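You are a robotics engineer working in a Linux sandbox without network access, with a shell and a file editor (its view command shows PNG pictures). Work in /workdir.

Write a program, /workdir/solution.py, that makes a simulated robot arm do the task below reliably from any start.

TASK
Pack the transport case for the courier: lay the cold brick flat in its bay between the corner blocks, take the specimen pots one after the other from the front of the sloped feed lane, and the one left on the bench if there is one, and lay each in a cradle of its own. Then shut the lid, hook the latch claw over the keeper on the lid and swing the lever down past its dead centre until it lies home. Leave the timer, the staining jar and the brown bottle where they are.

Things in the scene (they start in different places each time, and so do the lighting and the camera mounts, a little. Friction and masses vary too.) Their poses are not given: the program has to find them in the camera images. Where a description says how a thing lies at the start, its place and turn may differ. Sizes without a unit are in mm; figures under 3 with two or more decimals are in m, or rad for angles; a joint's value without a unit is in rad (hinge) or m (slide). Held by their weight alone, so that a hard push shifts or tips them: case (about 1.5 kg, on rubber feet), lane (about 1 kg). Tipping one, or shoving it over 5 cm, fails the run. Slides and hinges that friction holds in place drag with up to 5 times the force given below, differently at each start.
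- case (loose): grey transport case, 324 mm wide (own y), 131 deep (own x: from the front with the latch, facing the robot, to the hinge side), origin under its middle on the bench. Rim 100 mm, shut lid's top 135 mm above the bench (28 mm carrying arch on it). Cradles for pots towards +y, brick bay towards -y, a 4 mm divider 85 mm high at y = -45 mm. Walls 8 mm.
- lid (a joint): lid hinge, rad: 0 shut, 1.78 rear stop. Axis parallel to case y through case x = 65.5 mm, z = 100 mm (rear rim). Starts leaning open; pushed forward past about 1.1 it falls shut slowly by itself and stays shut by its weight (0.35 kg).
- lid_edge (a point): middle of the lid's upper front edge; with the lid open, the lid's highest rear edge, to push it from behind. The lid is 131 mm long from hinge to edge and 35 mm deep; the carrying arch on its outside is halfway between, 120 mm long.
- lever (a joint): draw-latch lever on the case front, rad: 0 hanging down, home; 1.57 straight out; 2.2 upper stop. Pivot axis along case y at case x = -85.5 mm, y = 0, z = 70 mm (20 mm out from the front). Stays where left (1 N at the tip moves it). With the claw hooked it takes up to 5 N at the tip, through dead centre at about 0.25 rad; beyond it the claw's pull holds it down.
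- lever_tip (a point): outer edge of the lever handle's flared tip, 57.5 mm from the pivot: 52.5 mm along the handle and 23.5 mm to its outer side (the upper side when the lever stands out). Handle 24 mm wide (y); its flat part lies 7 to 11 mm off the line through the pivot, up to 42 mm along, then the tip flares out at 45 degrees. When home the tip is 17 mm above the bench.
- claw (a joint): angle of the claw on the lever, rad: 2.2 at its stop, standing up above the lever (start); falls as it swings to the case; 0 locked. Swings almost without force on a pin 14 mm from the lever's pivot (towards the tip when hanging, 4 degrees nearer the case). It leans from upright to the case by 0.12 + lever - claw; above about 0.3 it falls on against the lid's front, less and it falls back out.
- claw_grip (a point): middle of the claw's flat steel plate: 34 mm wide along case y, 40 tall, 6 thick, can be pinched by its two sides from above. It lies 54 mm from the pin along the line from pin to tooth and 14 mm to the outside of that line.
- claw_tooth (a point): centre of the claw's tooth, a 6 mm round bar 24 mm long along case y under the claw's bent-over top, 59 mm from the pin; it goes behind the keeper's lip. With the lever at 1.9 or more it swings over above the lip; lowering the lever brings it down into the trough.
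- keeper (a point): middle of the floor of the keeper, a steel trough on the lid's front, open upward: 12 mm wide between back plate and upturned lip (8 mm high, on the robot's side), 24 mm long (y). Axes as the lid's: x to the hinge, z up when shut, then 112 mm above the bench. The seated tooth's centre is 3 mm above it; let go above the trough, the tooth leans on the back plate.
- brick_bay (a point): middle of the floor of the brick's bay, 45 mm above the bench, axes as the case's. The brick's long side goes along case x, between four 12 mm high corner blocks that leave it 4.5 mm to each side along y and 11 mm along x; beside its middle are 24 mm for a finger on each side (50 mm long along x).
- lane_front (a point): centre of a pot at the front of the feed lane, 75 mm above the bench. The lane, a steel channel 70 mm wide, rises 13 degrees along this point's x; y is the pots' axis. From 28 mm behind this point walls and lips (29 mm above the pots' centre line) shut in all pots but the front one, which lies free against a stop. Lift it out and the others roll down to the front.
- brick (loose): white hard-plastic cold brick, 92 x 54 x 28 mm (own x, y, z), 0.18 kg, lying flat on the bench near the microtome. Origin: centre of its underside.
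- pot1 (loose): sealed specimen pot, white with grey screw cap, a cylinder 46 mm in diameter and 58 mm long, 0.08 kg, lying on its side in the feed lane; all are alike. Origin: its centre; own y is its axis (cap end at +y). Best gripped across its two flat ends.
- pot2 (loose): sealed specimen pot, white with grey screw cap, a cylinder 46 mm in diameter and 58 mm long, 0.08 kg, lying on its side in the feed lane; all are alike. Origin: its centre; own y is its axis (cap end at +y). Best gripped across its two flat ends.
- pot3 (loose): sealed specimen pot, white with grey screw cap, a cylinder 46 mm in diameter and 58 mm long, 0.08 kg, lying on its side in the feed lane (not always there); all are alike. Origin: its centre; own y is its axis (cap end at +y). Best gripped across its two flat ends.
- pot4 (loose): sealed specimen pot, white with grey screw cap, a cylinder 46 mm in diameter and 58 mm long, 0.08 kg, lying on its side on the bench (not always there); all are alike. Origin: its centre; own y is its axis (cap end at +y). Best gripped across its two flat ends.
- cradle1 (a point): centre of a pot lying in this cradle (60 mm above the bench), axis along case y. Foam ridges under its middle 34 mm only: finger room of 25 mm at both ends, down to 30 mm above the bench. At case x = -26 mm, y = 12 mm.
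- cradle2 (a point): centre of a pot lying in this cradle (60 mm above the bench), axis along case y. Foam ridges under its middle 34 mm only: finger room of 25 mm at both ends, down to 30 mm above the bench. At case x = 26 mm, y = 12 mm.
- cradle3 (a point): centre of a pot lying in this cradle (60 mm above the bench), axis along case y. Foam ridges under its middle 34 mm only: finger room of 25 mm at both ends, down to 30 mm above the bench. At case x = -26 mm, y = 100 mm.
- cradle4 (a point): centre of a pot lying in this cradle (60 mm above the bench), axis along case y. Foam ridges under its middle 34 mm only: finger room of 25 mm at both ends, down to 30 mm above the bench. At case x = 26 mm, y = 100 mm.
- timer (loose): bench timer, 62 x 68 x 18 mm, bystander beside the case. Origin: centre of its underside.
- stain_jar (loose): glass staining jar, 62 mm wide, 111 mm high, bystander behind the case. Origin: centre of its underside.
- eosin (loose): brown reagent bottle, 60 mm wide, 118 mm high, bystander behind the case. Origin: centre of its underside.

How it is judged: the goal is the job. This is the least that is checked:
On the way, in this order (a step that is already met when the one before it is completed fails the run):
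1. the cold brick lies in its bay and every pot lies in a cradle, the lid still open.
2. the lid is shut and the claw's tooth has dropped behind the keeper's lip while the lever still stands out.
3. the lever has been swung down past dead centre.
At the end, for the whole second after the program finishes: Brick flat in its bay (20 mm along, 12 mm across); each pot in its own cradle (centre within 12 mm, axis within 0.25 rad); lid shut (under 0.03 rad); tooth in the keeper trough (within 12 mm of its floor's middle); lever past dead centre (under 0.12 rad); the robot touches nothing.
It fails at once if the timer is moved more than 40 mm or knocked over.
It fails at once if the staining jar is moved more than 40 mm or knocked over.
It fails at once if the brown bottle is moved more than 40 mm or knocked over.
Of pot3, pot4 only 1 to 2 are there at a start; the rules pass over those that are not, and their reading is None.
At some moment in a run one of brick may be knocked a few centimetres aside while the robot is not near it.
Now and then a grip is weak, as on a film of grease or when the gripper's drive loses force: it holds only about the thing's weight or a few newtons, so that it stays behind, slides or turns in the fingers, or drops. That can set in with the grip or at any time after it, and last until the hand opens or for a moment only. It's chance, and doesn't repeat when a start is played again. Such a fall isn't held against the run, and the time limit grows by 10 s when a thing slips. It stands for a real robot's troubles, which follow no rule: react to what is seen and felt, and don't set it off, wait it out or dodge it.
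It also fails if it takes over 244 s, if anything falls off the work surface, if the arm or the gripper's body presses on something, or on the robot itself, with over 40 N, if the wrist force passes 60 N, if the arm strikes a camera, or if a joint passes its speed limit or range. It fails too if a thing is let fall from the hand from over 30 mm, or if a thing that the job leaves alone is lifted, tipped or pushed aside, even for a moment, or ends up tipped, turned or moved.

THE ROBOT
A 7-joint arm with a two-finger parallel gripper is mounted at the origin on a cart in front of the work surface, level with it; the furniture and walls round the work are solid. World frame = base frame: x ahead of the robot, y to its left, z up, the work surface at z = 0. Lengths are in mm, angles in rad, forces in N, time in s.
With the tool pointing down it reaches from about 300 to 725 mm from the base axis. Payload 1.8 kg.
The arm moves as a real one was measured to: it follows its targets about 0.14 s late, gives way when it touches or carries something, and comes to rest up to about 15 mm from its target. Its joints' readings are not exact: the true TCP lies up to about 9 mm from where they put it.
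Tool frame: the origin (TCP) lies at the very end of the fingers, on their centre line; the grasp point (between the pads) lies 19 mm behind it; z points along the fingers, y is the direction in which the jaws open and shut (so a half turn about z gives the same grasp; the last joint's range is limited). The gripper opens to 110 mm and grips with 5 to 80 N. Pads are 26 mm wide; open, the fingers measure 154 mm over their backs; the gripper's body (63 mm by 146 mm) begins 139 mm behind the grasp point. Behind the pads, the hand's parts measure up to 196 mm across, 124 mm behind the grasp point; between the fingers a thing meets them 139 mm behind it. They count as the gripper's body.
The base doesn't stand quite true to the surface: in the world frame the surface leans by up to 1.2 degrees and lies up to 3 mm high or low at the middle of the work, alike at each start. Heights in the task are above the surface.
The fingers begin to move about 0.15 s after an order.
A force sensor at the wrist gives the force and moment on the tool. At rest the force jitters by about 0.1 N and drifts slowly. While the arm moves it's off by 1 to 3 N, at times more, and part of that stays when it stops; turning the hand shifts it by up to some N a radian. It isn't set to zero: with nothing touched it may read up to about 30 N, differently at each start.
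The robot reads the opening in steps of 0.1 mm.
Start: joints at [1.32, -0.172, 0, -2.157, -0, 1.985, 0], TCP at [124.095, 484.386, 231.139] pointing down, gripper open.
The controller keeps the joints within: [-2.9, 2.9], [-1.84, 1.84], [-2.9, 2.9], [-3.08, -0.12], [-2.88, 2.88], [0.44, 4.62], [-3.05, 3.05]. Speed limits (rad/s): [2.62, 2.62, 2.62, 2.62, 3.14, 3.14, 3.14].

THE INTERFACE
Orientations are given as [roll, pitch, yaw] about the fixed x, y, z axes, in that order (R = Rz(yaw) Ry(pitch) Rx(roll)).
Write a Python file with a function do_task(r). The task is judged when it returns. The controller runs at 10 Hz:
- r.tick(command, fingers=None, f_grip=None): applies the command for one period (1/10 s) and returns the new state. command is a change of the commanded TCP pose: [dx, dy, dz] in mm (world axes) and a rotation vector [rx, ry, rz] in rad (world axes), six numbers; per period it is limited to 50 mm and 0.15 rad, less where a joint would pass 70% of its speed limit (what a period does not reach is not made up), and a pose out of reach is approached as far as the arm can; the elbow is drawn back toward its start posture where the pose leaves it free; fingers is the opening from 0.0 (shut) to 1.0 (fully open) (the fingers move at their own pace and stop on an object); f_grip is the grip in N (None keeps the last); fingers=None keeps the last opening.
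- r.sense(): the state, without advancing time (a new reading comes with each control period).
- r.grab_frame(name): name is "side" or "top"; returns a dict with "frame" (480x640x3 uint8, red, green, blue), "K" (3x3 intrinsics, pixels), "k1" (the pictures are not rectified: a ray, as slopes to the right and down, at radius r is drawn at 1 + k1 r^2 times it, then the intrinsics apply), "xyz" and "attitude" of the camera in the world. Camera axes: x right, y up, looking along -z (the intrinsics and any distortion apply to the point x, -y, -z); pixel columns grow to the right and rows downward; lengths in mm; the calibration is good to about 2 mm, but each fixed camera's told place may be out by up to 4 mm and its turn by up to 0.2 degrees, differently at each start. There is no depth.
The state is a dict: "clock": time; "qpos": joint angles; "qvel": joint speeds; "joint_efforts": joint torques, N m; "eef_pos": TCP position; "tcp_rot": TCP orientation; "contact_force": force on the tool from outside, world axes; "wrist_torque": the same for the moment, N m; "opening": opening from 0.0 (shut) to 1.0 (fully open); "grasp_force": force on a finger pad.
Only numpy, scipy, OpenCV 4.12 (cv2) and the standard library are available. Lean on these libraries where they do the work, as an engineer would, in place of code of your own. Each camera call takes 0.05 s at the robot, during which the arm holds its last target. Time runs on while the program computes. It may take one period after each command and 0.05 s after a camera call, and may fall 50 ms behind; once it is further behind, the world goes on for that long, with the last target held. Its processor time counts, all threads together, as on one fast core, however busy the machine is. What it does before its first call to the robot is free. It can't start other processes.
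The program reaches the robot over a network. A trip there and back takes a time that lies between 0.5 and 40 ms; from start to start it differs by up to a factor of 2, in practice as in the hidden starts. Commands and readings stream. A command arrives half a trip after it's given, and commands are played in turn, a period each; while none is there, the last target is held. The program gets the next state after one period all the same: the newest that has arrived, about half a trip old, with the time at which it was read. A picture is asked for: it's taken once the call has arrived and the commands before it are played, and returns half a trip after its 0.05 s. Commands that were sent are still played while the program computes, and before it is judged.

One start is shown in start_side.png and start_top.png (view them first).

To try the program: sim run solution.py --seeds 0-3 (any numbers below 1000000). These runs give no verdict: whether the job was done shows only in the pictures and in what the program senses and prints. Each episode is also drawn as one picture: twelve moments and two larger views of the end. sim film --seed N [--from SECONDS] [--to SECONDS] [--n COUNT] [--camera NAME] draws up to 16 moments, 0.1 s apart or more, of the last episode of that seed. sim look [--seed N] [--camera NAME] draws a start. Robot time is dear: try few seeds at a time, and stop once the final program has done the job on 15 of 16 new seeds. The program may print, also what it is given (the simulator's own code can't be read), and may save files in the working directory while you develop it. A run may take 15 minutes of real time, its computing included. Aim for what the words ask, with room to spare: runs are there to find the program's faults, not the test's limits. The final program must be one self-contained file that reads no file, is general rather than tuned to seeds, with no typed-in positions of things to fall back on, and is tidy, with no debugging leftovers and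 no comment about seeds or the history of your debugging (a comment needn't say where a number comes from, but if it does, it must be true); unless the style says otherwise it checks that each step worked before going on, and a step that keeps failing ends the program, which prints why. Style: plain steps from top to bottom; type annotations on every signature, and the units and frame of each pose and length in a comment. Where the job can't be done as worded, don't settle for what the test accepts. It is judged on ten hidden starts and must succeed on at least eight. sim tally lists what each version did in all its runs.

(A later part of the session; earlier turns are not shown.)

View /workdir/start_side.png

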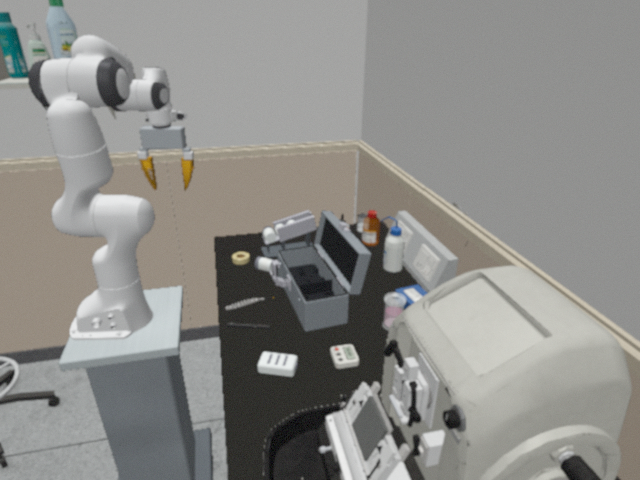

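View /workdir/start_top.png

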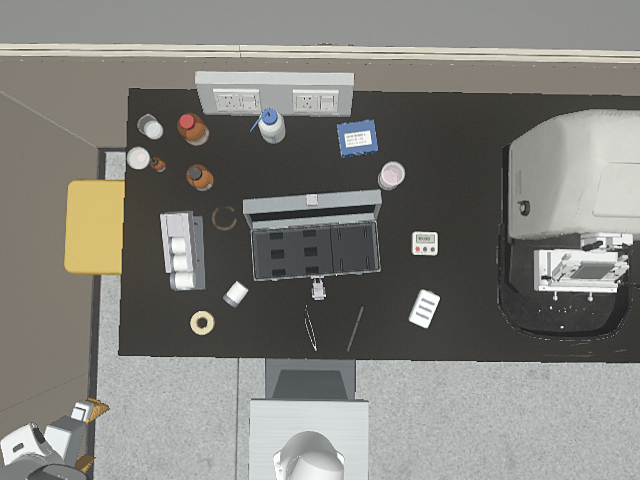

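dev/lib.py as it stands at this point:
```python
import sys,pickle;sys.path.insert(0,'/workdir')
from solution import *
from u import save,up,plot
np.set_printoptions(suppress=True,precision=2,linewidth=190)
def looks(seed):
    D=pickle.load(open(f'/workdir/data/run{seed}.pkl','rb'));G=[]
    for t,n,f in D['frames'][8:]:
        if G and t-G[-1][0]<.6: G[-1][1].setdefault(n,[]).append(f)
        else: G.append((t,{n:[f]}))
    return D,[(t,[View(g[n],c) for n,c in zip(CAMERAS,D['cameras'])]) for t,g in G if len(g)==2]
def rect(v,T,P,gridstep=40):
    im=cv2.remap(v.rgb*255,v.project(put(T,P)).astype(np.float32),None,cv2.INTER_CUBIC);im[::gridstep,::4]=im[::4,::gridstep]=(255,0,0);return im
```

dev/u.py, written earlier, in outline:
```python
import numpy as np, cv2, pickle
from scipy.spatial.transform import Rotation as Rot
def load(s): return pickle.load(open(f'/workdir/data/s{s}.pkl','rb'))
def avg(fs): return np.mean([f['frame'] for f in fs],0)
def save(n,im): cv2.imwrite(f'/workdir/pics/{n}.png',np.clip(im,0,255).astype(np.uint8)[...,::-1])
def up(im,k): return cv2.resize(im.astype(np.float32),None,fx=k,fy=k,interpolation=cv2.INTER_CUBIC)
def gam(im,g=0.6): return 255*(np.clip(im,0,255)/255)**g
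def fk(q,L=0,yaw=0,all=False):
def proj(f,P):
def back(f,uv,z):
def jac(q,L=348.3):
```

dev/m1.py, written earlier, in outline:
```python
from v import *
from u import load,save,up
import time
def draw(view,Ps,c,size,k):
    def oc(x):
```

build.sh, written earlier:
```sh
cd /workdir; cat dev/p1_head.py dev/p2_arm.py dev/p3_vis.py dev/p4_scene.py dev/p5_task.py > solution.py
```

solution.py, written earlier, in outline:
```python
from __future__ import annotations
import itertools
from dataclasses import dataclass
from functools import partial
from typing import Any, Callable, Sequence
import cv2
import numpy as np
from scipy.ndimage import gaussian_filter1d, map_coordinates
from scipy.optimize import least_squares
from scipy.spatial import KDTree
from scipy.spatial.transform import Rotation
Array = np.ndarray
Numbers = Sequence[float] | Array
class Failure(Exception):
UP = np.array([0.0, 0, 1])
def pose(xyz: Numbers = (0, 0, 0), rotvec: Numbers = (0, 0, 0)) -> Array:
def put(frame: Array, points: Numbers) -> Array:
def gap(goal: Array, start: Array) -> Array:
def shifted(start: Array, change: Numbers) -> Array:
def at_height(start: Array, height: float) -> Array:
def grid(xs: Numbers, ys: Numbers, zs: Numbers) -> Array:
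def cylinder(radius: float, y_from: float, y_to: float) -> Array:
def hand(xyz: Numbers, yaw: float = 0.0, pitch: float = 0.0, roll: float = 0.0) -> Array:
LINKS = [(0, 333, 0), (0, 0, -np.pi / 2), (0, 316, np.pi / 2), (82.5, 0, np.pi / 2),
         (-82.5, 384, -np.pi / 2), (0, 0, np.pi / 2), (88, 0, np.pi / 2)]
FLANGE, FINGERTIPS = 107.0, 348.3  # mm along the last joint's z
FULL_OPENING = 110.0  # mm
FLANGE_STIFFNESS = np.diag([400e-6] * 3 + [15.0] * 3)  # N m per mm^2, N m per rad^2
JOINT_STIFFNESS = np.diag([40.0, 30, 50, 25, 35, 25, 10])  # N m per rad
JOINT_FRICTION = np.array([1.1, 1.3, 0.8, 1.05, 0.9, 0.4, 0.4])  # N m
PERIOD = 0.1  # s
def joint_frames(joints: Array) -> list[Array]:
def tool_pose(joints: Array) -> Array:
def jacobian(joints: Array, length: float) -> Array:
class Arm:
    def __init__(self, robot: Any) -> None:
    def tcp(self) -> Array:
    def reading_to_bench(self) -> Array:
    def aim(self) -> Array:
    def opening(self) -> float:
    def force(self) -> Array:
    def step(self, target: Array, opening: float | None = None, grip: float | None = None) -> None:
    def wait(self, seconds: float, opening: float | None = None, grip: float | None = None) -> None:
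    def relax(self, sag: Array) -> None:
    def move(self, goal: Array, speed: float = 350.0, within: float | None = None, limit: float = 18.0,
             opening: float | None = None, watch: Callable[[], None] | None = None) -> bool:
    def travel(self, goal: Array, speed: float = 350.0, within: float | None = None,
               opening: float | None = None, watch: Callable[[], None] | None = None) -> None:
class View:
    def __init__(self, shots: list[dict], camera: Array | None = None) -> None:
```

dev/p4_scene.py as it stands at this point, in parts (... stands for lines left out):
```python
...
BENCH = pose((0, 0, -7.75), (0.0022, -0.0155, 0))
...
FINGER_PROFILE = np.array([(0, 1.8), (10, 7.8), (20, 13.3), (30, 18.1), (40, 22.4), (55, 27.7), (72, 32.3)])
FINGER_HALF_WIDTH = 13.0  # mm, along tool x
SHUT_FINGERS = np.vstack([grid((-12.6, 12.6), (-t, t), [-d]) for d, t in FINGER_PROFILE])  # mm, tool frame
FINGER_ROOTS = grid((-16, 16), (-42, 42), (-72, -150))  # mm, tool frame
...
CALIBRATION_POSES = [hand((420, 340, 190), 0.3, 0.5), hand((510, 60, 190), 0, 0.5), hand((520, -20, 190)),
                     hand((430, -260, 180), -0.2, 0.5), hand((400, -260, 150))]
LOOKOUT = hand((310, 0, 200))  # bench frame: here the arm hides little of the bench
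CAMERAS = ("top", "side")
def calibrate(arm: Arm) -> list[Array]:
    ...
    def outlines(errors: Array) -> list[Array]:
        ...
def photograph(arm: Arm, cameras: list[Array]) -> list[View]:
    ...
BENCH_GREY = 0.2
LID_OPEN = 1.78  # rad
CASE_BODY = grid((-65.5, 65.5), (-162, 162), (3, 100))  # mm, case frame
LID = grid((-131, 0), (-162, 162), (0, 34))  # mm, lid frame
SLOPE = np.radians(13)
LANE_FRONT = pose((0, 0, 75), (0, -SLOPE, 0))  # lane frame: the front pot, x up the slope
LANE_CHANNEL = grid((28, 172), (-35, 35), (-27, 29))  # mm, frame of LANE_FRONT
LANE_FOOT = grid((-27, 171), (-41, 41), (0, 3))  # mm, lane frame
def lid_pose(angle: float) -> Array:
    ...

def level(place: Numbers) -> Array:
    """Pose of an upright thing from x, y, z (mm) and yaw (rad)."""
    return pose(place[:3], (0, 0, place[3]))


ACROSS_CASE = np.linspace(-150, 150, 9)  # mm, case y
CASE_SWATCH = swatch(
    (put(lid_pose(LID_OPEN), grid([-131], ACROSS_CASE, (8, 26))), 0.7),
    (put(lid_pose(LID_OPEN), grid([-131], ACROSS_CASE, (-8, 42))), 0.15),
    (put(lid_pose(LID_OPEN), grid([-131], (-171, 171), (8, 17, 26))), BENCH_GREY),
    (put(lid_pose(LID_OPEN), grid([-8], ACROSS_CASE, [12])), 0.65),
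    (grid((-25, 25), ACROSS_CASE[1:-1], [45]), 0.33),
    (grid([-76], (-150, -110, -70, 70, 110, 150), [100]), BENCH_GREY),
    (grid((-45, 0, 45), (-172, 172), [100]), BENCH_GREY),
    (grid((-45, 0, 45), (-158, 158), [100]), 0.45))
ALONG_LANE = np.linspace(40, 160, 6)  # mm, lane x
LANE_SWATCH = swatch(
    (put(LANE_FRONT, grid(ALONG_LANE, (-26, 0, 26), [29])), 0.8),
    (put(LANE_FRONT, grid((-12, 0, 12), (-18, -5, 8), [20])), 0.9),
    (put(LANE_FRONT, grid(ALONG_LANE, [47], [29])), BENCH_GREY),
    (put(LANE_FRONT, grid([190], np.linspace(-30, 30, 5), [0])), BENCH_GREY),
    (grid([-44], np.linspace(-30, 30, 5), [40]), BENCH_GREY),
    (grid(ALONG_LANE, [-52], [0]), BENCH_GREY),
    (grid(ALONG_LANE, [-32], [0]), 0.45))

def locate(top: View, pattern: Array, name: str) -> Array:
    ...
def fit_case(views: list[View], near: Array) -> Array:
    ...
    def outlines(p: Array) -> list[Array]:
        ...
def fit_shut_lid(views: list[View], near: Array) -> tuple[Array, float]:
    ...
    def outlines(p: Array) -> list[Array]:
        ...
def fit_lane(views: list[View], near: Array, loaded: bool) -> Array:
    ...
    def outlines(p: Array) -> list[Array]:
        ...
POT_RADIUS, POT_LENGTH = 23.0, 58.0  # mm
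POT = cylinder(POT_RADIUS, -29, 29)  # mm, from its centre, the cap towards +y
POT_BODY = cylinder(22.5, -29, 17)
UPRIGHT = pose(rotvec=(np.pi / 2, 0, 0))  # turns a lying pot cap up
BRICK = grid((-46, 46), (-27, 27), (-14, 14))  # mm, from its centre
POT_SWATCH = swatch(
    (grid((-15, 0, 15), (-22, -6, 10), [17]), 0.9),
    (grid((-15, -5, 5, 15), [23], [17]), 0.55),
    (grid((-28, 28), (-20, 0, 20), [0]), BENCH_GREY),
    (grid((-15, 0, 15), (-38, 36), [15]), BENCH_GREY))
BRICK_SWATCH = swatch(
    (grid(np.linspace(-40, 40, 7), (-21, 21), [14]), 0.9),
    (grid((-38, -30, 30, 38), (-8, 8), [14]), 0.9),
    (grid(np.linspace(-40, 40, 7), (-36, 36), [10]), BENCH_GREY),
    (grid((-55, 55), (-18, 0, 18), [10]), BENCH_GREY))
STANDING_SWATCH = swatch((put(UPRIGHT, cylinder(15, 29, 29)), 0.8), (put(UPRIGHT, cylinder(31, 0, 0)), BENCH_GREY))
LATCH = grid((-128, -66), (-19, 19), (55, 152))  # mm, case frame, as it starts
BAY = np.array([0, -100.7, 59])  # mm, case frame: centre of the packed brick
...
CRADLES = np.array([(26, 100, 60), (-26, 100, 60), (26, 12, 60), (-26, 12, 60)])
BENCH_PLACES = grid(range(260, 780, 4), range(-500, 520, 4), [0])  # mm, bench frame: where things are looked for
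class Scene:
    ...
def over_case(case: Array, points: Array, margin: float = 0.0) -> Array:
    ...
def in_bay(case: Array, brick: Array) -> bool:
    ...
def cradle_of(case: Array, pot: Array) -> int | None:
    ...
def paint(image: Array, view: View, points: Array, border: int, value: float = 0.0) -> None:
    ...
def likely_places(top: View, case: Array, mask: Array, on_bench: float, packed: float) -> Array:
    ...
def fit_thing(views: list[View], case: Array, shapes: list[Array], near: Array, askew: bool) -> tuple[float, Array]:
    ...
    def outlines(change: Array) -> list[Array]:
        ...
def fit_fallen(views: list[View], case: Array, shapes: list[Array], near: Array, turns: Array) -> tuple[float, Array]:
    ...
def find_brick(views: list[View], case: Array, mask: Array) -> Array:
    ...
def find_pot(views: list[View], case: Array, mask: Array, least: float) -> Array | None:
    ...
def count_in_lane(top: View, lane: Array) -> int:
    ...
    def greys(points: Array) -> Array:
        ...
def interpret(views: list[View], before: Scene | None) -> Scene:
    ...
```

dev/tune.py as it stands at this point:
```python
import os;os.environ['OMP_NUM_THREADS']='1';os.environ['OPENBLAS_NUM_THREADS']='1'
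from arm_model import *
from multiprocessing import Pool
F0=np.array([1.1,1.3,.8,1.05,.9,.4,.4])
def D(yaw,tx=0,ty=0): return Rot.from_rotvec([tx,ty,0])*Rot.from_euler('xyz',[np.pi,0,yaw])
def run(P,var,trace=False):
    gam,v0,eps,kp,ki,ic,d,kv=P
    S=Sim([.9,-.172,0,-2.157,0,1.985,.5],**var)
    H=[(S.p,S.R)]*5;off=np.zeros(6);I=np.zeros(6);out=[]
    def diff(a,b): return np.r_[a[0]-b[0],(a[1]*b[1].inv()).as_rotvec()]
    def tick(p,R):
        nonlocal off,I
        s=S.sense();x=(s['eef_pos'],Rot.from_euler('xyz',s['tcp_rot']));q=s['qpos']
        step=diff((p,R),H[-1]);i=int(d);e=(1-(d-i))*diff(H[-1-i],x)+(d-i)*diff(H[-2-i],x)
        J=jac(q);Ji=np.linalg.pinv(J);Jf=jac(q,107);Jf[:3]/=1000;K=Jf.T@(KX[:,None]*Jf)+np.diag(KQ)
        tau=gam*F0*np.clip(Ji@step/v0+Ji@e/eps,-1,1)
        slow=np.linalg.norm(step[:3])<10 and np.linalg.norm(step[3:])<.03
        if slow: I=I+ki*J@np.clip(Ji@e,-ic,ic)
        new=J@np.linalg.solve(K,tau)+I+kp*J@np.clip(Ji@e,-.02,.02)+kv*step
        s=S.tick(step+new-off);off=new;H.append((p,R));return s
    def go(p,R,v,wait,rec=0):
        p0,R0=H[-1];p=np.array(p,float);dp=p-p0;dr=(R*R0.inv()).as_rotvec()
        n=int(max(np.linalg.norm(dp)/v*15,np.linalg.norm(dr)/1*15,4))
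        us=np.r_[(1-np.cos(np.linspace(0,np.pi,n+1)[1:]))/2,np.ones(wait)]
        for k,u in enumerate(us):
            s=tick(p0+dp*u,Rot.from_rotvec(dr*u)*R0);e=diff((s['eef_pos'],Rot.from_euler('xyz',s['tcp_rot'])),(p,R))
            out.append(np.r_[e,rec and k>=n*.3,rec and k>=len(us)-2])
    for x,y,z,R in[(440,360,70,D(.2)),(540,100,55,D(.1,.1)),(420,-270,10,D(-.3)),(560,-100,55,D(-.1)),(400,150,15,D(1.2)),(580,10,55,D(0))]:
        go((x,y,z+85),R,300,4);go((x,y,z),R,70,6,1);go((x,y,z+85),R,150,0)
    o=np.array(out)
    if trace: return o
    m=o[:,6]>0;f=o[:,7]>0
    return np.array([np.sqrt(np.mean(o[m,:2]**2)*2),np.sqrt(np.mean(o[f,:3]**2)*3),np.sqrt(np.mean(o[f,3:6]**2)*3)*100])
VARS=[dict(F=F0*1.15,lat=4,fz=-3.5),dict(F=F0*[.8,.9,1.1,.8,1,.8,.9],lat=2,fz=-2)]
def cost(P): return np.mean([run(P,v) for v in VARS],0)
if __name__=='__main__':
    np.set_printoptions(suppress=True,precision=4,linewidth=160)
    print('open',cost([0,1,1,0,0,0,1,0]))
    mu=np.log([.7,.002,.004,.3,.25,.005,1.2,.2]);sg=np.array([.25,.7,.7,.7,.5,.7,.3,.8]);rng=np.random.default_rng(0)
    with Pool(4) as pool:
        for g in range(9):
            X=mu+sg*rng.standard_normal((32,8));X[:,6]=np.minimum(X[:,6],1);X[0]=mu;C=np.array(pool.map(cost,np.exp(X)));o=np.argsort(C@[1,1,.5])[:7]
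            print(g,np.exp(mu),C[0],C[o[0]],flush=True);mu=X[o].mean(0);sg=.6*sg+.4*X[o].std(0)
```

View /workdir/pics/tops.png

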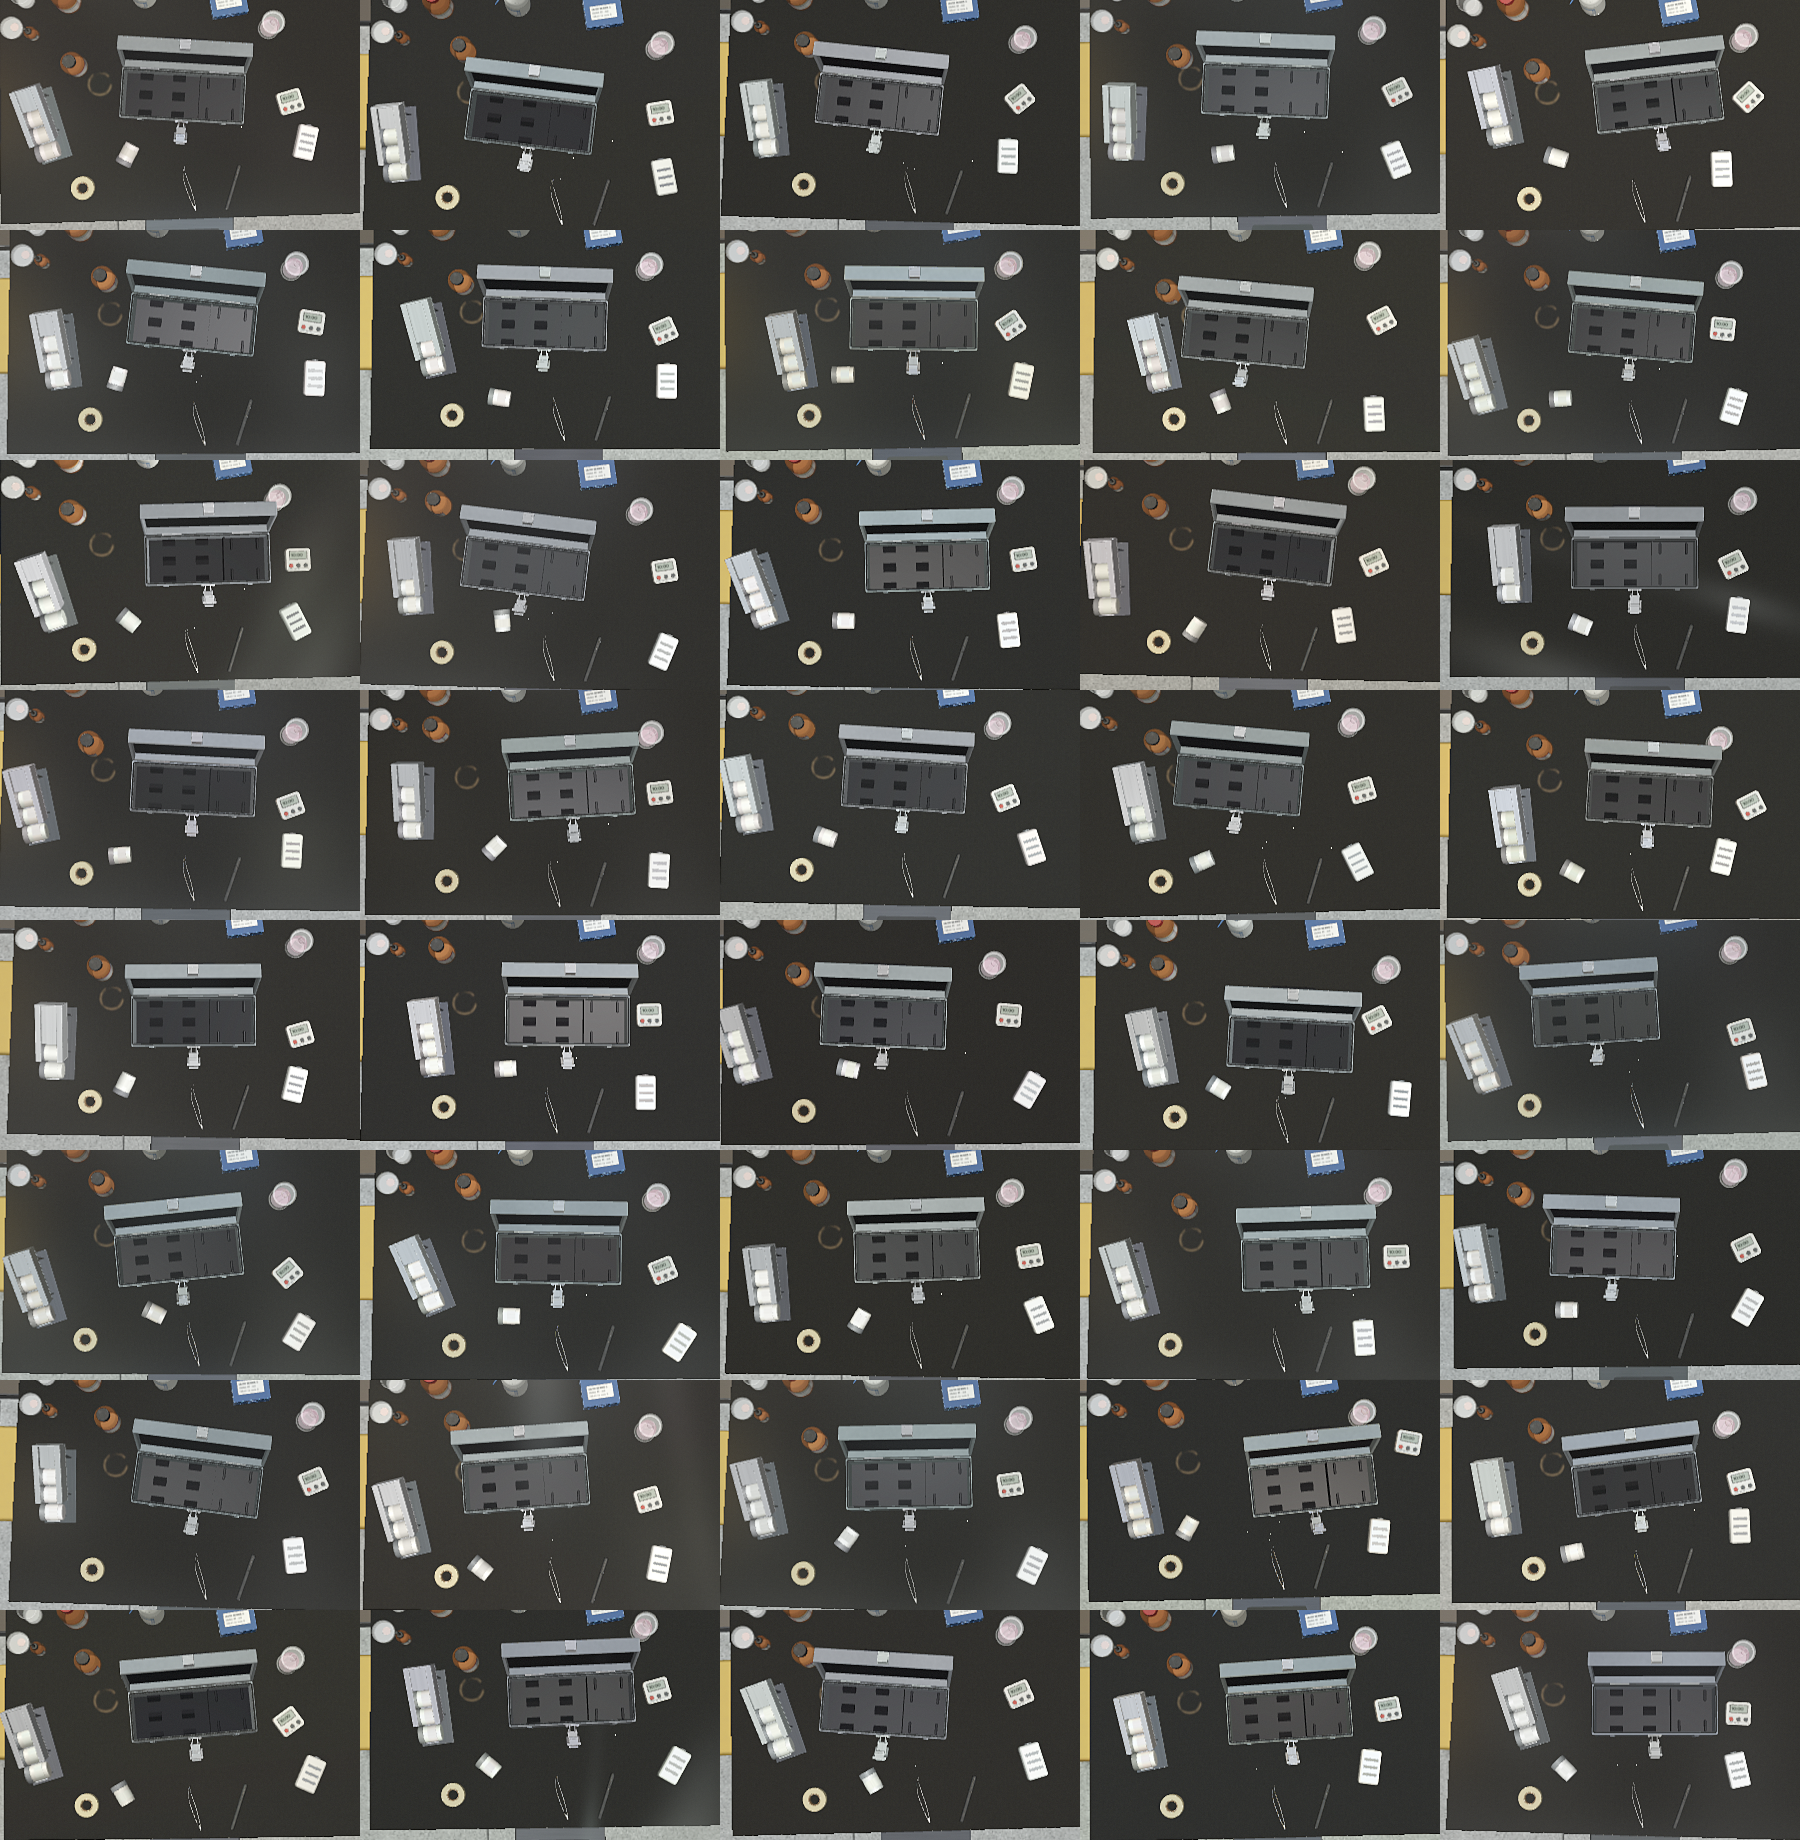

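```bash
cd /workdir; python3 - <<'E'
s=open('dev/p4_scene.py').read()
a=s.index("CASE_SWATCH = ");b=s.index("ALONG_LANE = ")
s=s[:a]+'''CASE_SWATCH = swatch(
    (put(lid_pose(LID_OPEN), grid([-131], ACROSS_CASE, (8, 26))), 0.65),  # the lid's front
    (put(lid_pose(LID_OPEN), grid([-131], ACROSS_CASE[1:-1], (-8, 42))), 0.15),
    (put(lid_pose(LID_OPEN), grid([-131], (-155, 155), (6, 13, 21, 28))), 0.65),
    (put(lid_pose(LID_OPEN), grid([-131], (-169, 169), (6, 13, 21, 28))), BENCH_GREY),
    (put(lid_pose(LID_OPEN), grid([-8], ACROSS_CASE, [12])), 0.6),
    (grid((-48, 0, 48), (12, 100), [45]), 0.15),  # cradle ridges
    (grid((-48, 0, 48), (-25, 56, 135), [30]), 0.33),
    (grid([-76], (-150, -100, -50, 50, 100, 150), [100]), BENCH_GREY),
    (grid((-45, 0, 45), (-172, 172), [100]), BENCH_GREY),
    (grid(np.linspace(-90, -118, 5), (-6, 6), [115]), 0.75),  # latch
    (grid(np.linspace(-90, -118, 5), (-28, 28), [115]), BENCH_GREY))
'''+s[b:]
s=s.replace("(put(LANE_FRONT, grid(ALONG_LANE, [47], [29])), BENCH_GREY),","(put(LANE_FRONT, grid(ALONG_LANE, [43], [29])), BENCH_GREY),")
s=s.replace("grid([190], np.linspace","grid([181], np.linspace").replace("grid([-44], np.linspace(-30, 30, 5), [40])","grid([-36], np.linspace(-30, 30, 5), [40])").replace("grid(ALONG_LANE, [-52], [0])","grid(ALONG_LANE, [-49], [0])").replace("grid((-12, 0, 12), (-18, -5, 8), [20])), 0.9)","grid((-16, 0, 16), (-20, -5, 10), [17])), 0.9)")
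open('dev/p4_scene.py','w').write(s)
E
bash dev/build.sh; cd dev; cat > t6.py <<'E'
import os;os.environ['OMP_NUM_THREADS']='1'
from lib import *
import solution as S
from u import load
from multiprocessing import Pool
from m1 import draw
def views(s):
    if s>=100: return looks(s-100)[1][0][1]
    d=load(s);return [View(d[n],np.linalg.inv(BENCH)@View(d[n]).camera) for n in CAMERAS]
def one(s):
    V=views(s);top=V[0];o='%3d'%s;R=[]
    for sw in(CASE_SWATCH,LANE_SWATCH):
        P=grid(range(350,720,10),range(-450,520,10),[0]);Y=np.linspace(-.6,.6,13)
        p,a=search(top,sw,P,Y,2.5);_,b=search(top,sw,P[np.linalg.norm(P-p[:3],axis=1)>22],Y,2.5);l=locate(top,sw,'');_,c=search(top,sw,l[None,:3],[l[3]],1.2)
        T=fit_case(V,level(l)) if sw is CASE_SWATCH else fit_lane(V,level(l),True);R.append(T)
        o+=' | %.2f %.2f fine %.2f d %s'%(a,b,c,(gap(level(l),T)[[0,1,5]]*[1,1,100]).round(1))
    C,L=R
    im=np.hstack([draw(top,[top.project(put(C,CASE_BODY)),top.project(put(C@lid_pose(LID_OPEN),LID))],top.project(put(C,(30,0,100))),(151,101),1.6),draw(top,[top.project(put(L@LANE_FRONT,x)) for x in(LANE_CHANNEL,POT)],top.project(put(L,(70,0,60))),(73,101),1.6)])
    return o,im
if __name__=='__main__':
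    with Pool(4) as p: r=p.map(one,list(range(49))+[101,102,103,104,105,106])
    for o,_ in r: print(o)
    save('z',np.vstack([np.hstack([x[1] for x in r[i:i+5]]) for i in range(0,55,5)]))
E
python3 t6.py
```

View /workdir/pics/z.png

```text
  0 | 0.92 0.51 fine 0.97 d [ 3.3 -0.7 -0.4] | 0.95 0.81 fine 0.97 d [ 4.1 -1.1  1.8]
  1 | 0.93 0.51 fine 0.96 d [ 1.5 -2.2 -0.8] | 0.94 0.83 fine 0.97 d [ 5.3 -0.4  1.3]
  2 | 0.91 0.53 fine 0.97 d [ 4. -1. -0.] | 0.95 0.80 fine 0.97 d [ 5.2 -1.5  1.8]
  3 | 0.91 0.44 fine 0.97 d [2.6 0.3 0.3] | 0.94 0.78 fine 0.97 d [ 3.3 -1.5  1.7]
  4 | 0.91 0.58 fine 0.97 d [0.3 1.4 0.4] | 0.94 0.75 fine 0.97 d [ 4.6 -1.2  1.8]
  5 | 0.87 0.59 fine 0.97 d [-1.9  0.   0.5] | 0.95 0.83 fine 0.97 d [ 4.2 -3.3  3.9]
  6 | 0.77 0.56 fine 0.91 d [-2.7 -1.1 -2.4] | 0.93 0.82 fine 0.97 d [ 3.7 -1.9  2.8]
  7 | 0.86 0.51 fine 0.97 d [2.5 0.4 1.4] | 0.95 0.82 fine 0.97 d [4.2 0.3 1.8]
  8 | 0.89 0.50 fine 0.96 d [-0.7 -0.5  0.5] | 0.96 0.81 fine 0.97 d [ 2.1 -1.9  0.3]
  9 | 0.80 0.51 fine 0.94 d [-0.   2.4 -1.6] | 0.87 0.78 fine 0.92 d [ 0.2 -2.2 -1.5]
 10 | 0.90 0.56 fine 0.97 d [-0.4 -1.2  1.2] | 0.94 0.83 fine 0.96 d [ 1.5 -0.7  2. ]
 11 | 0.93 0.50 fine 0.96 d [ 0.9 -0.3  1.3] | 0.93 0.78 fine 0.96 d [6.5 0.2 0.1]
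 12 | 0.89 0.50 fine 0.96 d [2.7 0.9 0.7] | 0.95 0.82 fine 0.97 d [ 4.2 -0.6  1.6]
 13 | 0.85 0.50 fine 0.97 d [0.8 0.8 0.8] | 0.94 0.78 fine 0.97 d [ 4.5 -2.7  2.1]
 14 | 0.95 0.46 fine 0.97 d [0.2 1.5 1.3] | 0.92 0.84 fine 0.97 d [ 0.1 -1.3  2.4]
 15 | 0.90 0.52 fine 0.95 d [-0.9 -1.1  0.9] | 0.94 0.79 fine 0.97 d [ 4.8 -1.1  1.3]
 16 | 0.87 0.54 fine 0.97 d [-1.9  0.4  0.9] | 0.95 0.84 fine 0.97 d [ 2.1 -0.5  0.5]
 17 | 0.88 0.51 fine 0.97 d [2.2 1.4 0.7] | 0.93 0.84 fine 0.96 d [5.6 0.5 2.7]
 18 | 0.93 0.51 fine 0.97 d [ 0.9 -0.6  0.2] | 0.94 0.82 fine 0.96 d [ 2.7 -2.6  1.9]
 19 | 0.91 0.52 fine 0.97 d [-0.1 -1.   0.5] | 0.89 0.76 fine 0.94 d [ 2.   0.7 -1.1]
 20 | 0.85 0.48 fine 0.92 d [-0.4 -1.1 -3.2] | 0.95 0.81 fine 0.96 d [ 1.7 -0.3  0.8]
 21 | 0.93 0.58 fine 0.96 d [ 3.  -3.1  0.1] | 0.94 0.80 fine 0.96 d [3.7 0.4 1.2]
 22 | 0.90 0.45 fine 0.97 d [0.9 0.8 1.5] | 0.86 0.69 fine 0.90 d [ 1.9 -1.6  1.7]
 23 | 0.92 0.53 fine 0.96 d [ 0.1 -0.3 -0.2] | 0.93 0.80 fine 0.97 d [ 4.6 -2.3  1. ]
 24 | 0.90 0.52 fine 0.97 d [ 0.2 -1.1 -0.3] | 0.94 0.84 fine 0.97 d [ 4.3 -2.2  2.8]
 25 | 0.91 0.49 fine 0.96 d [1.2 1.  0.2] | 0.91 0.77 fine 0.94 d [ 2.1  1.2 -2.8]
 26 | 0.76 0.51 fine 0.90 d [-2.4  3.3  0.1] | 0.93 0.81 fine 0.97 d [ 1.6 -1.2  2.4]
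 27 | 0.90 0.48 fine 0.97 d [ 1.5  0.3 -0.7] | 0.86 0.67 fine 0.90 d [ 2.8 -0.3 -1.2]
 28 | 0.94 0.47 fine 0.97 d [0.3 0.9 1.1] | 0.95 0.83 fine 0.97 d [ 3.5 -0.8  2.2]
 29 | 0.88 0.45 fine 0.96 d [-1.6  1.2 -2.5] | 0.96 0.81 fine 0.97 d [ 3.4 -0.9 -0.6]
 30 | 0.93 0.48 fine 0.97 d [ 0.9  0.2 -0. ] | 0.94 0.82 fine 0.97 d [ 3.4 -2.8  4. ]
 31 | 0.93 0.47 fine 0.97 d [-0.2 -0.3  0.6] | 0.94 0.82 fine 0.97 d [ 5.2 -0.2  0.7]
 32 | 0.88 0.53 fine 0.97 d [ 1.5 -1.  -0.6] | 0.78 0.68 fine 0.82 d [ 1.7  0.1 -1.8]
 33 | 0.86 0.52 fine 0.97 d [1.4 0.6 1. ] | 0.95 0.82 fine 0.97 d [ 2.7 -2.1  2.5]
 34 | 0.87 0.48 fine 0.96 d [ 2.2 -0.5 -1.3] | 0.91 0.78 fine 0.95 d [ 4.  -1.3  0.2]
 35 | 0.94 0.52 fine 0.97 d [ 1.7 -1.1 -0.6] | 0.88 0.78 fine 0.93 d [ 2.   1.3 -1. ]
 36 | 0.92 0.51 fine 0.97 d [-0.8 -0.1 -0. ] | 0.93 0.85 fine 0.97 d [ 0.9 -0.3 -0.3]
 37 | 0.86 0.53 fine 0.97 d [3.8 0.7 0. ] | 0.94 0.77 fine 0.96 d [ 4.1 -2.2  2.9]
 38 | 0.92 0.50 fine 0.97 d [ 0.   0.3 -0.7] | 0.95 0.80 fine 0.97 d [ 3.1 -2.2  3.4]
 39 | 0.88 0.51 fine 0.97 d [ 0.3  0.3 -0.3] | 0.89 0.75 fine 0.94 d [ 3.4 -2.6  0.5]
 40 | 0.95 0.47 fine 0.97 d [-0.2  0.1  0.6] | 0.92 0.81 fine 0.96 d [ 2.7 -1.2  1.4]
 41 | 0.87 0.49 fine 0.96 d [ 0.1 -0.4 -0.4] | 0.95 0.83 fine 0.97 d [ 2.6 -2.1  3.1]
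 42 | 0.87 0.58 fine 0.97 d [ 0.2 -0.3  0.4] | 0.93 0.84 fine 0.96 d [ 1.2 -0.4 -0.1]
 43 | 0.89 0.52 fine 0.94 d [ 1.   1.5 -0.9] | 0.93 0.78 fine 0.97 d [ 4.2 -2.5  3.1]
 44 | 0.94 0.47 fine 0.97 d [ 2.1 -0.4  1.5] | 0.95 0.80 fine 0.97 d [ 4.7 -0.6  2.8]
 45 | 0.91 0.48 fine 0.96 d [0.8 0.7 0. ] | 0.85 0.69 fine 0.88 d [ 1.5  1.5 -3. ]
 46 | 0.92 0.47 fine 0.96 d [-4.2  0.4 -0.3] | 0.93 0.84 fine 0.97 d [ 2.1 -2.   2.6]
 47 | 0.92 0.56 fine 0.95 d [ 1.9 -2.2 -0.3] | 0.95 0.84 fine 0.97 d [-0.9 -0.1  1.2]
 48 | 0.85 0.52 fine 0.97 d [1.  1.2 0.5] | 0.95 0.82 fine 0.97 d [ 5.5 -2.6  2.7]
101 | 0.89 0.52 fine 0.96 d [ 1.7 -1.5 -0.8] | 0.95 0.81 fine 0.97 d [3.9 0.1 1.3]
102 | 0.94 0.51 fine 0.97 d [ 1.9  0.  -0.2] | 0.94 0.78 fine 0.97 d [ 4.8 -1.1  1.6]
103 | 0.91 0.46 fine 0.97 d [2.9 0.4 0.4] | 0.94 0.84 fine 0.97 d [ 3.5 -1.4  1.8]
104 | 0.95 0.51 fine 0.97 d [1.  1.6 0.2] | 0.94 0.80 fine 0.97 d [ 4.  -1.3  1.6]
105 | 0.86 0.59 fine 0.97 d [-1.9 -1.   0.4] | 0.95 0.82 fine 0.97 d [ 2.6 -4.5  3.7]
106 | 0.77 0.49 fine 0.90 d [-2.7  1.7 -2. ] | 0.94 0.84 fine 0.97 d [ 2.2 -1.8  3.2]
```

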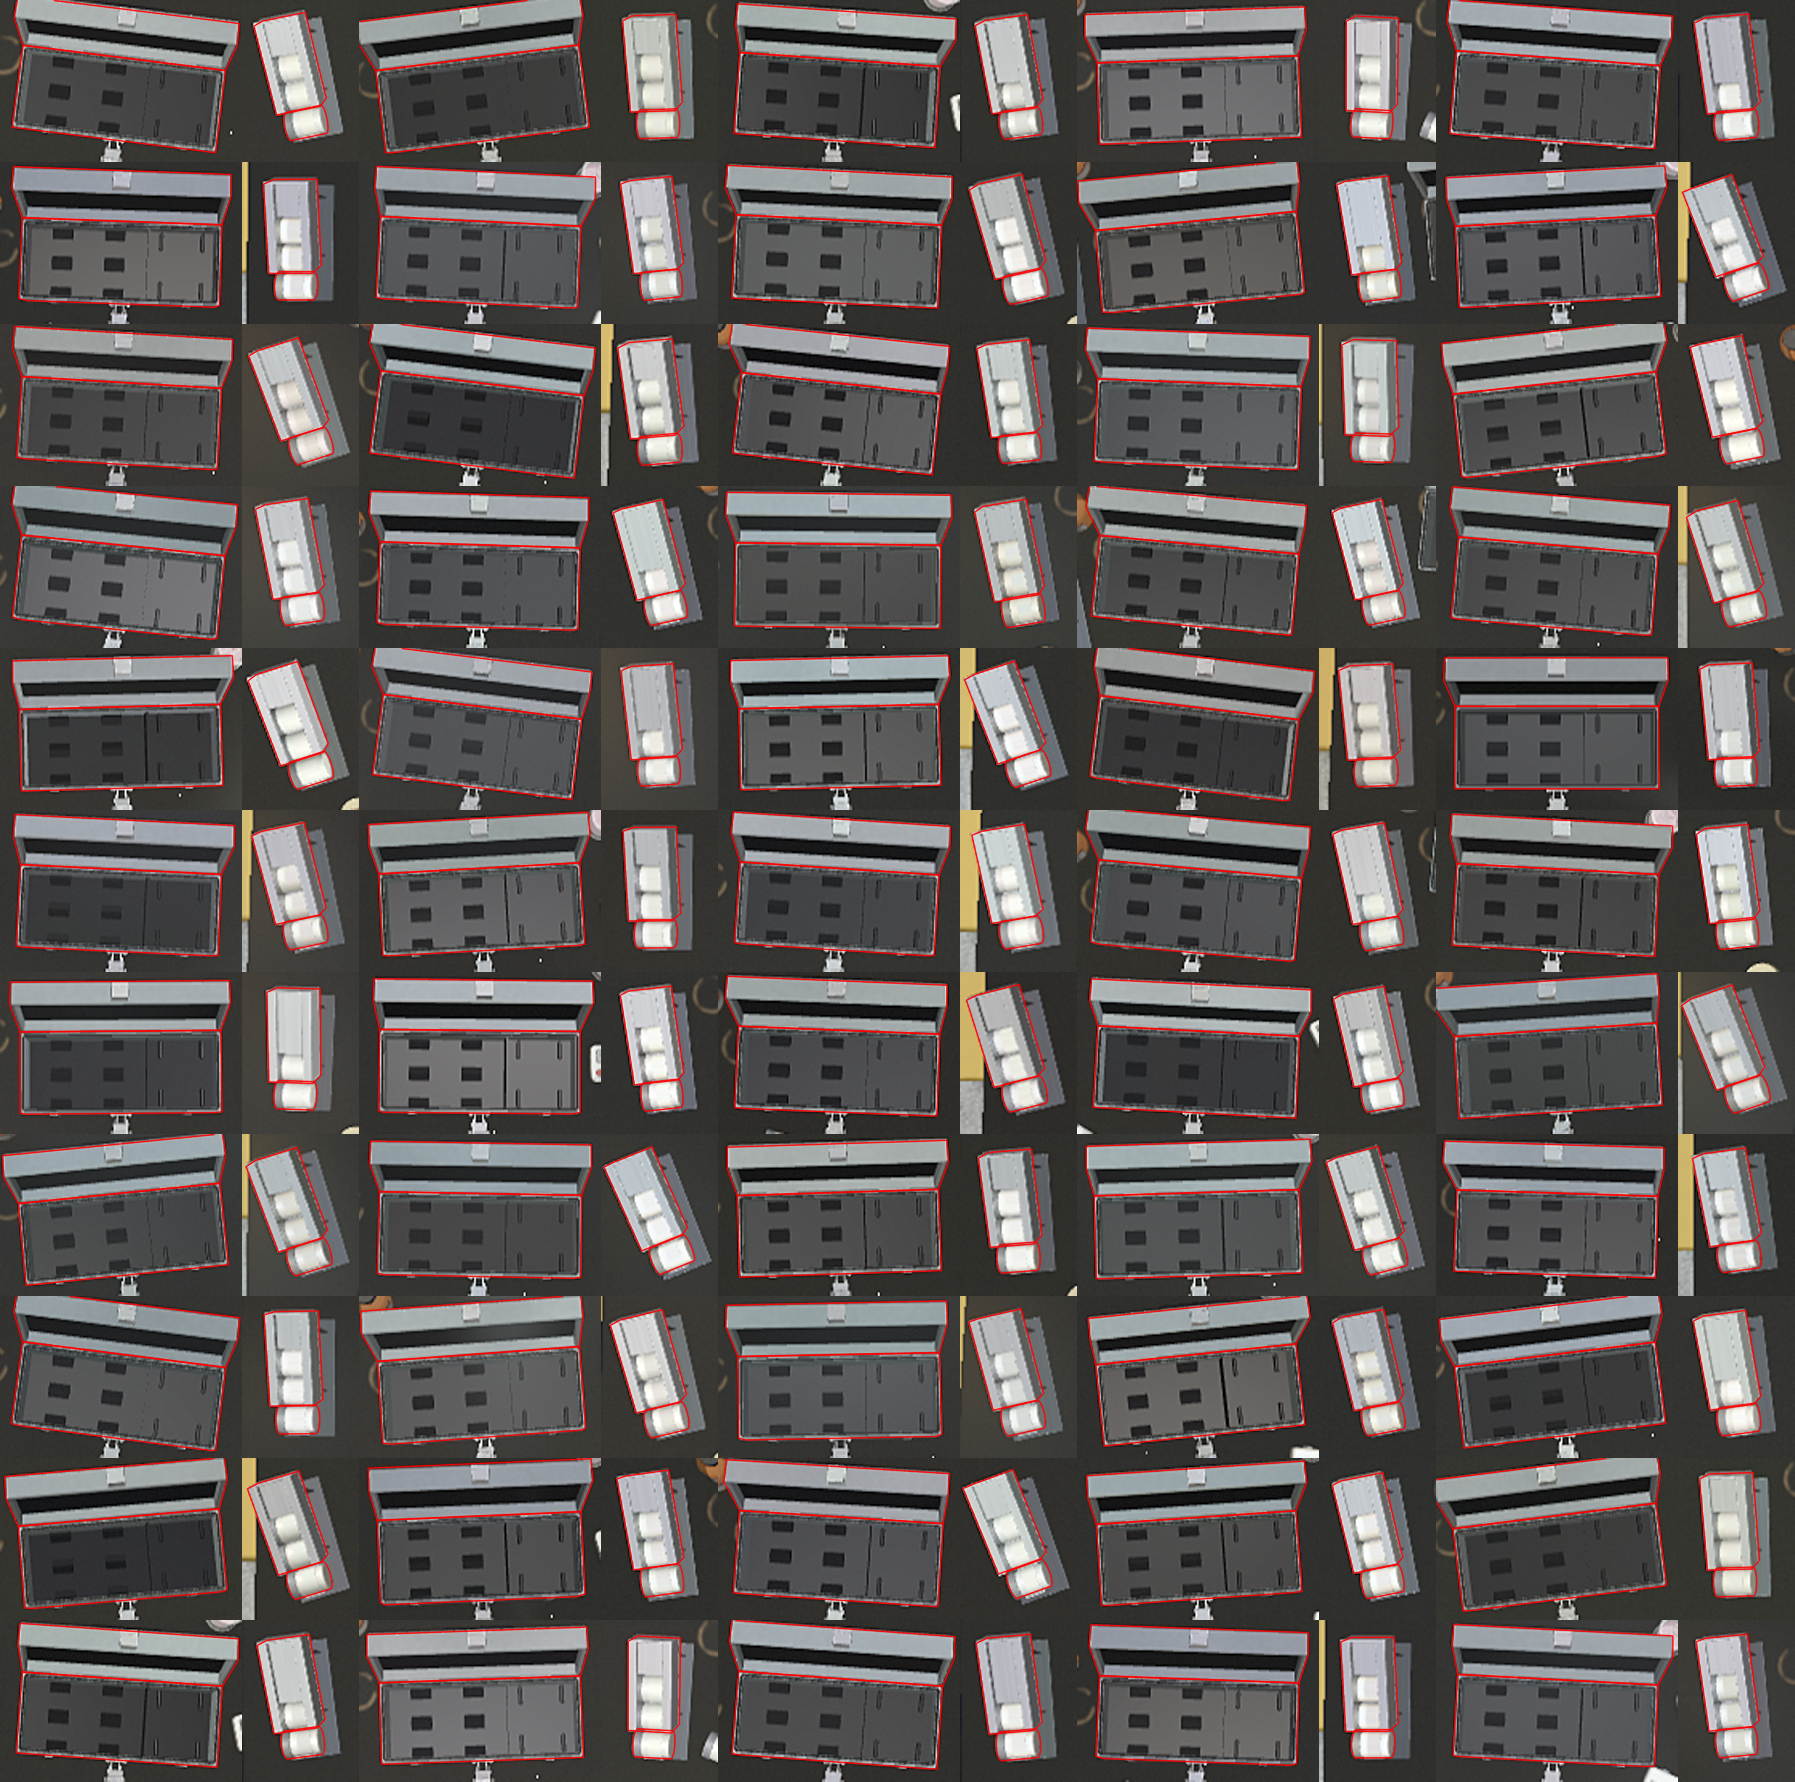

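```bash
cd /workdir/dev; cat > t7.py <<'E'
from lib import *
import io,contextlib
for s in range(1,7):
    D,L=looks(s);V=L[0][1];top,side=V
    with contextlib.redirect_stdout(io.StringIO()): sc=interpret(V,None)
    for nm,im in(('grey',top.grey),('light',top.light)):
        T=sc.pots[0]
        p,m=fit_outlines([(None,im)]*2,lambda x:[top.project(put(shifted(T,[x[0],x[1],0,0,0,x[2]]),c)) for c in(cylinder(x[3],-29,x[4]),cylinder(x[5],-29,x[6]))],(0,0,0,22.5,17,23,29),(2,2,.1,2,2,2,2),(2,1.5,1.5))
        T=sc.brick
        b,n=fit_outlines([(None,im)],lambda x:[top.project(put(shifted(T,[x[0],x[1],0,0,0,x[2]]),grid((-x[3],x[3]),(-x[4],x[4]),(-x[5],14))))],(0,0,0,46,27,10),(2,2,.1,2,2,8),(2,1.5,1.5))
        print(s,nm,p,m,b,n)
    T=sc.lane@LANE_FRONT
    for vs in([top],[side]):
        p,m=fit_outlines([(None,v.light) for v in vs],lambda x:[v.project(put(T@pose((x[0],x[1],0)),POT_BODY)) for v in vs],(0,0),(3,1 if vs[0] is side else 3),(2,1.5,1.5));print('   front pot',p,m)
    def ol(x):
        return [v.project(put(sc.lane@pose((x[0],0,0))@LANE_FRONT,grid((28,x[1]),(-35,35),(-27,29)))) for v in V]
    print('   channel',fit_outlines([(None,v.light) for v in V],ol,(0,172),(3,5),(2,1.5,1.5)))
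E
python3 t7.py; grep -h '^    pot' ../data/last.log | head -0
```

```text
1 grey [-1.   -0.35 -0.07 20.86 14.65 21.03 28.08] [1. 1.] [-0.96 -2.09 -0.   45.85 24.78  3.9 ] [0.94]
1 light [-1.61 -0.02 -0.07 20.4  13.88 20.57 27.01] [1. 1.] [-0.18  0.13 -0.   45.06 26.86 10.  ] [0.64]
   front pot [-1.63 -1.65] [0.55]
   front pot [-2.47 -0.25] [0.64]
   channel (array([  2.5 , 172.41]), array([0.78, 0.78]))
2 grey [-2.23  0.9  -0.02 20.96 13.01 21.08 27.08] [1. 1.] [-0.58 -0.65 -0.   46.03 25.94  7.39] [0.94]
2 light [-2.09  1.44 -0.03 20.04 12.72 20.1  26.68] [0.98 0.99] [-1.04 -1.05  0.   45.35 24.85  4.8 ] [0.97]
   front pot [-2.93 -1.9 ] [0.62]
   front pot [-1.11 -0.01] [0.57]
   channel (array([  0.92, 169.5 ]), array([0.66, 0.62]))
3 grey [ 0.49  1.67 -0.02 21.41 13.8  21.61 27.32] [0.97 0.97] [-1.04 -1.76 -0.   45.86 25.34  5.  ] [0.95]
3 light [ 0.66  2.33 -0.02 20.72 13.28 20.83 26.67] [0.98 0.97] [-0.21  0.07 -0.   45.   27.01 10.08] [0.67]
   front pot [ 0.24 -1.19] [0.5]
   front pot [-2.81 -0.4 ] [0.62]
   channel (array([  4.76, 169.59]), array([0.79, 0.77]))
4 grey [-0.47  0.71 -0.   21.15 15.04 21.31 28.65] [0.98 1.  ] [-0.17 -1.6   0.01 46.02 25.08  5.42] [0.93]
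4 light [-0.38  1.09 -0.   20.47 14.66 20.59 28.08] [1. 1.] [-0.25 -1.89  0.01 45.49 24.59  4.24] [0.95]
   front pot [-2.49 -1.02] [0.66]
   front pot [-3.07 -0.07] [0.57]
   channel (array([  1.32, 167.88]), array([0.71, 0.66]))
5 grey [-0.75  1.16 -0.01 20.84 15.57 21.04 29.19] [1. 1.] [ 0.37  0.54 -0.06 45.46 25.3   9.82] [0.94]
5 light [-0.56  1.34 -0.01 20.29 15.19 20.45 28.6 ] [0.98 0.99] [ 0.41  0.29 -0.06 45.03 24.92  9.53] [0.97]
   front pot [-0.86 -1.42] [0.46]
   front pot [-2.1   0.04] [0.73]
   channel (array([  0.24, 168.35]), array([0.81, 0.58]))
6 grey [-0.18  2.73  0.   21.05 13.55 21.16 27.  ] [0.87 0.88] [-1.   -1.49  0.   45.87 25.42  7.2 ] [0.94]
6 light [-0.08  3.18 -0.   20.26 13.29 20.32 26.73] [0.87 0.89] [-1.07 -1.67 -0.   45.28 24.91  6.09] [0.98]
   front pot [-4.7 -1.2] [0.63]
   front pot [-2.13 -0.24] [0.49]
   channel (array([  0.74, 171.3 ]), array([0.84, 0.74]))
```

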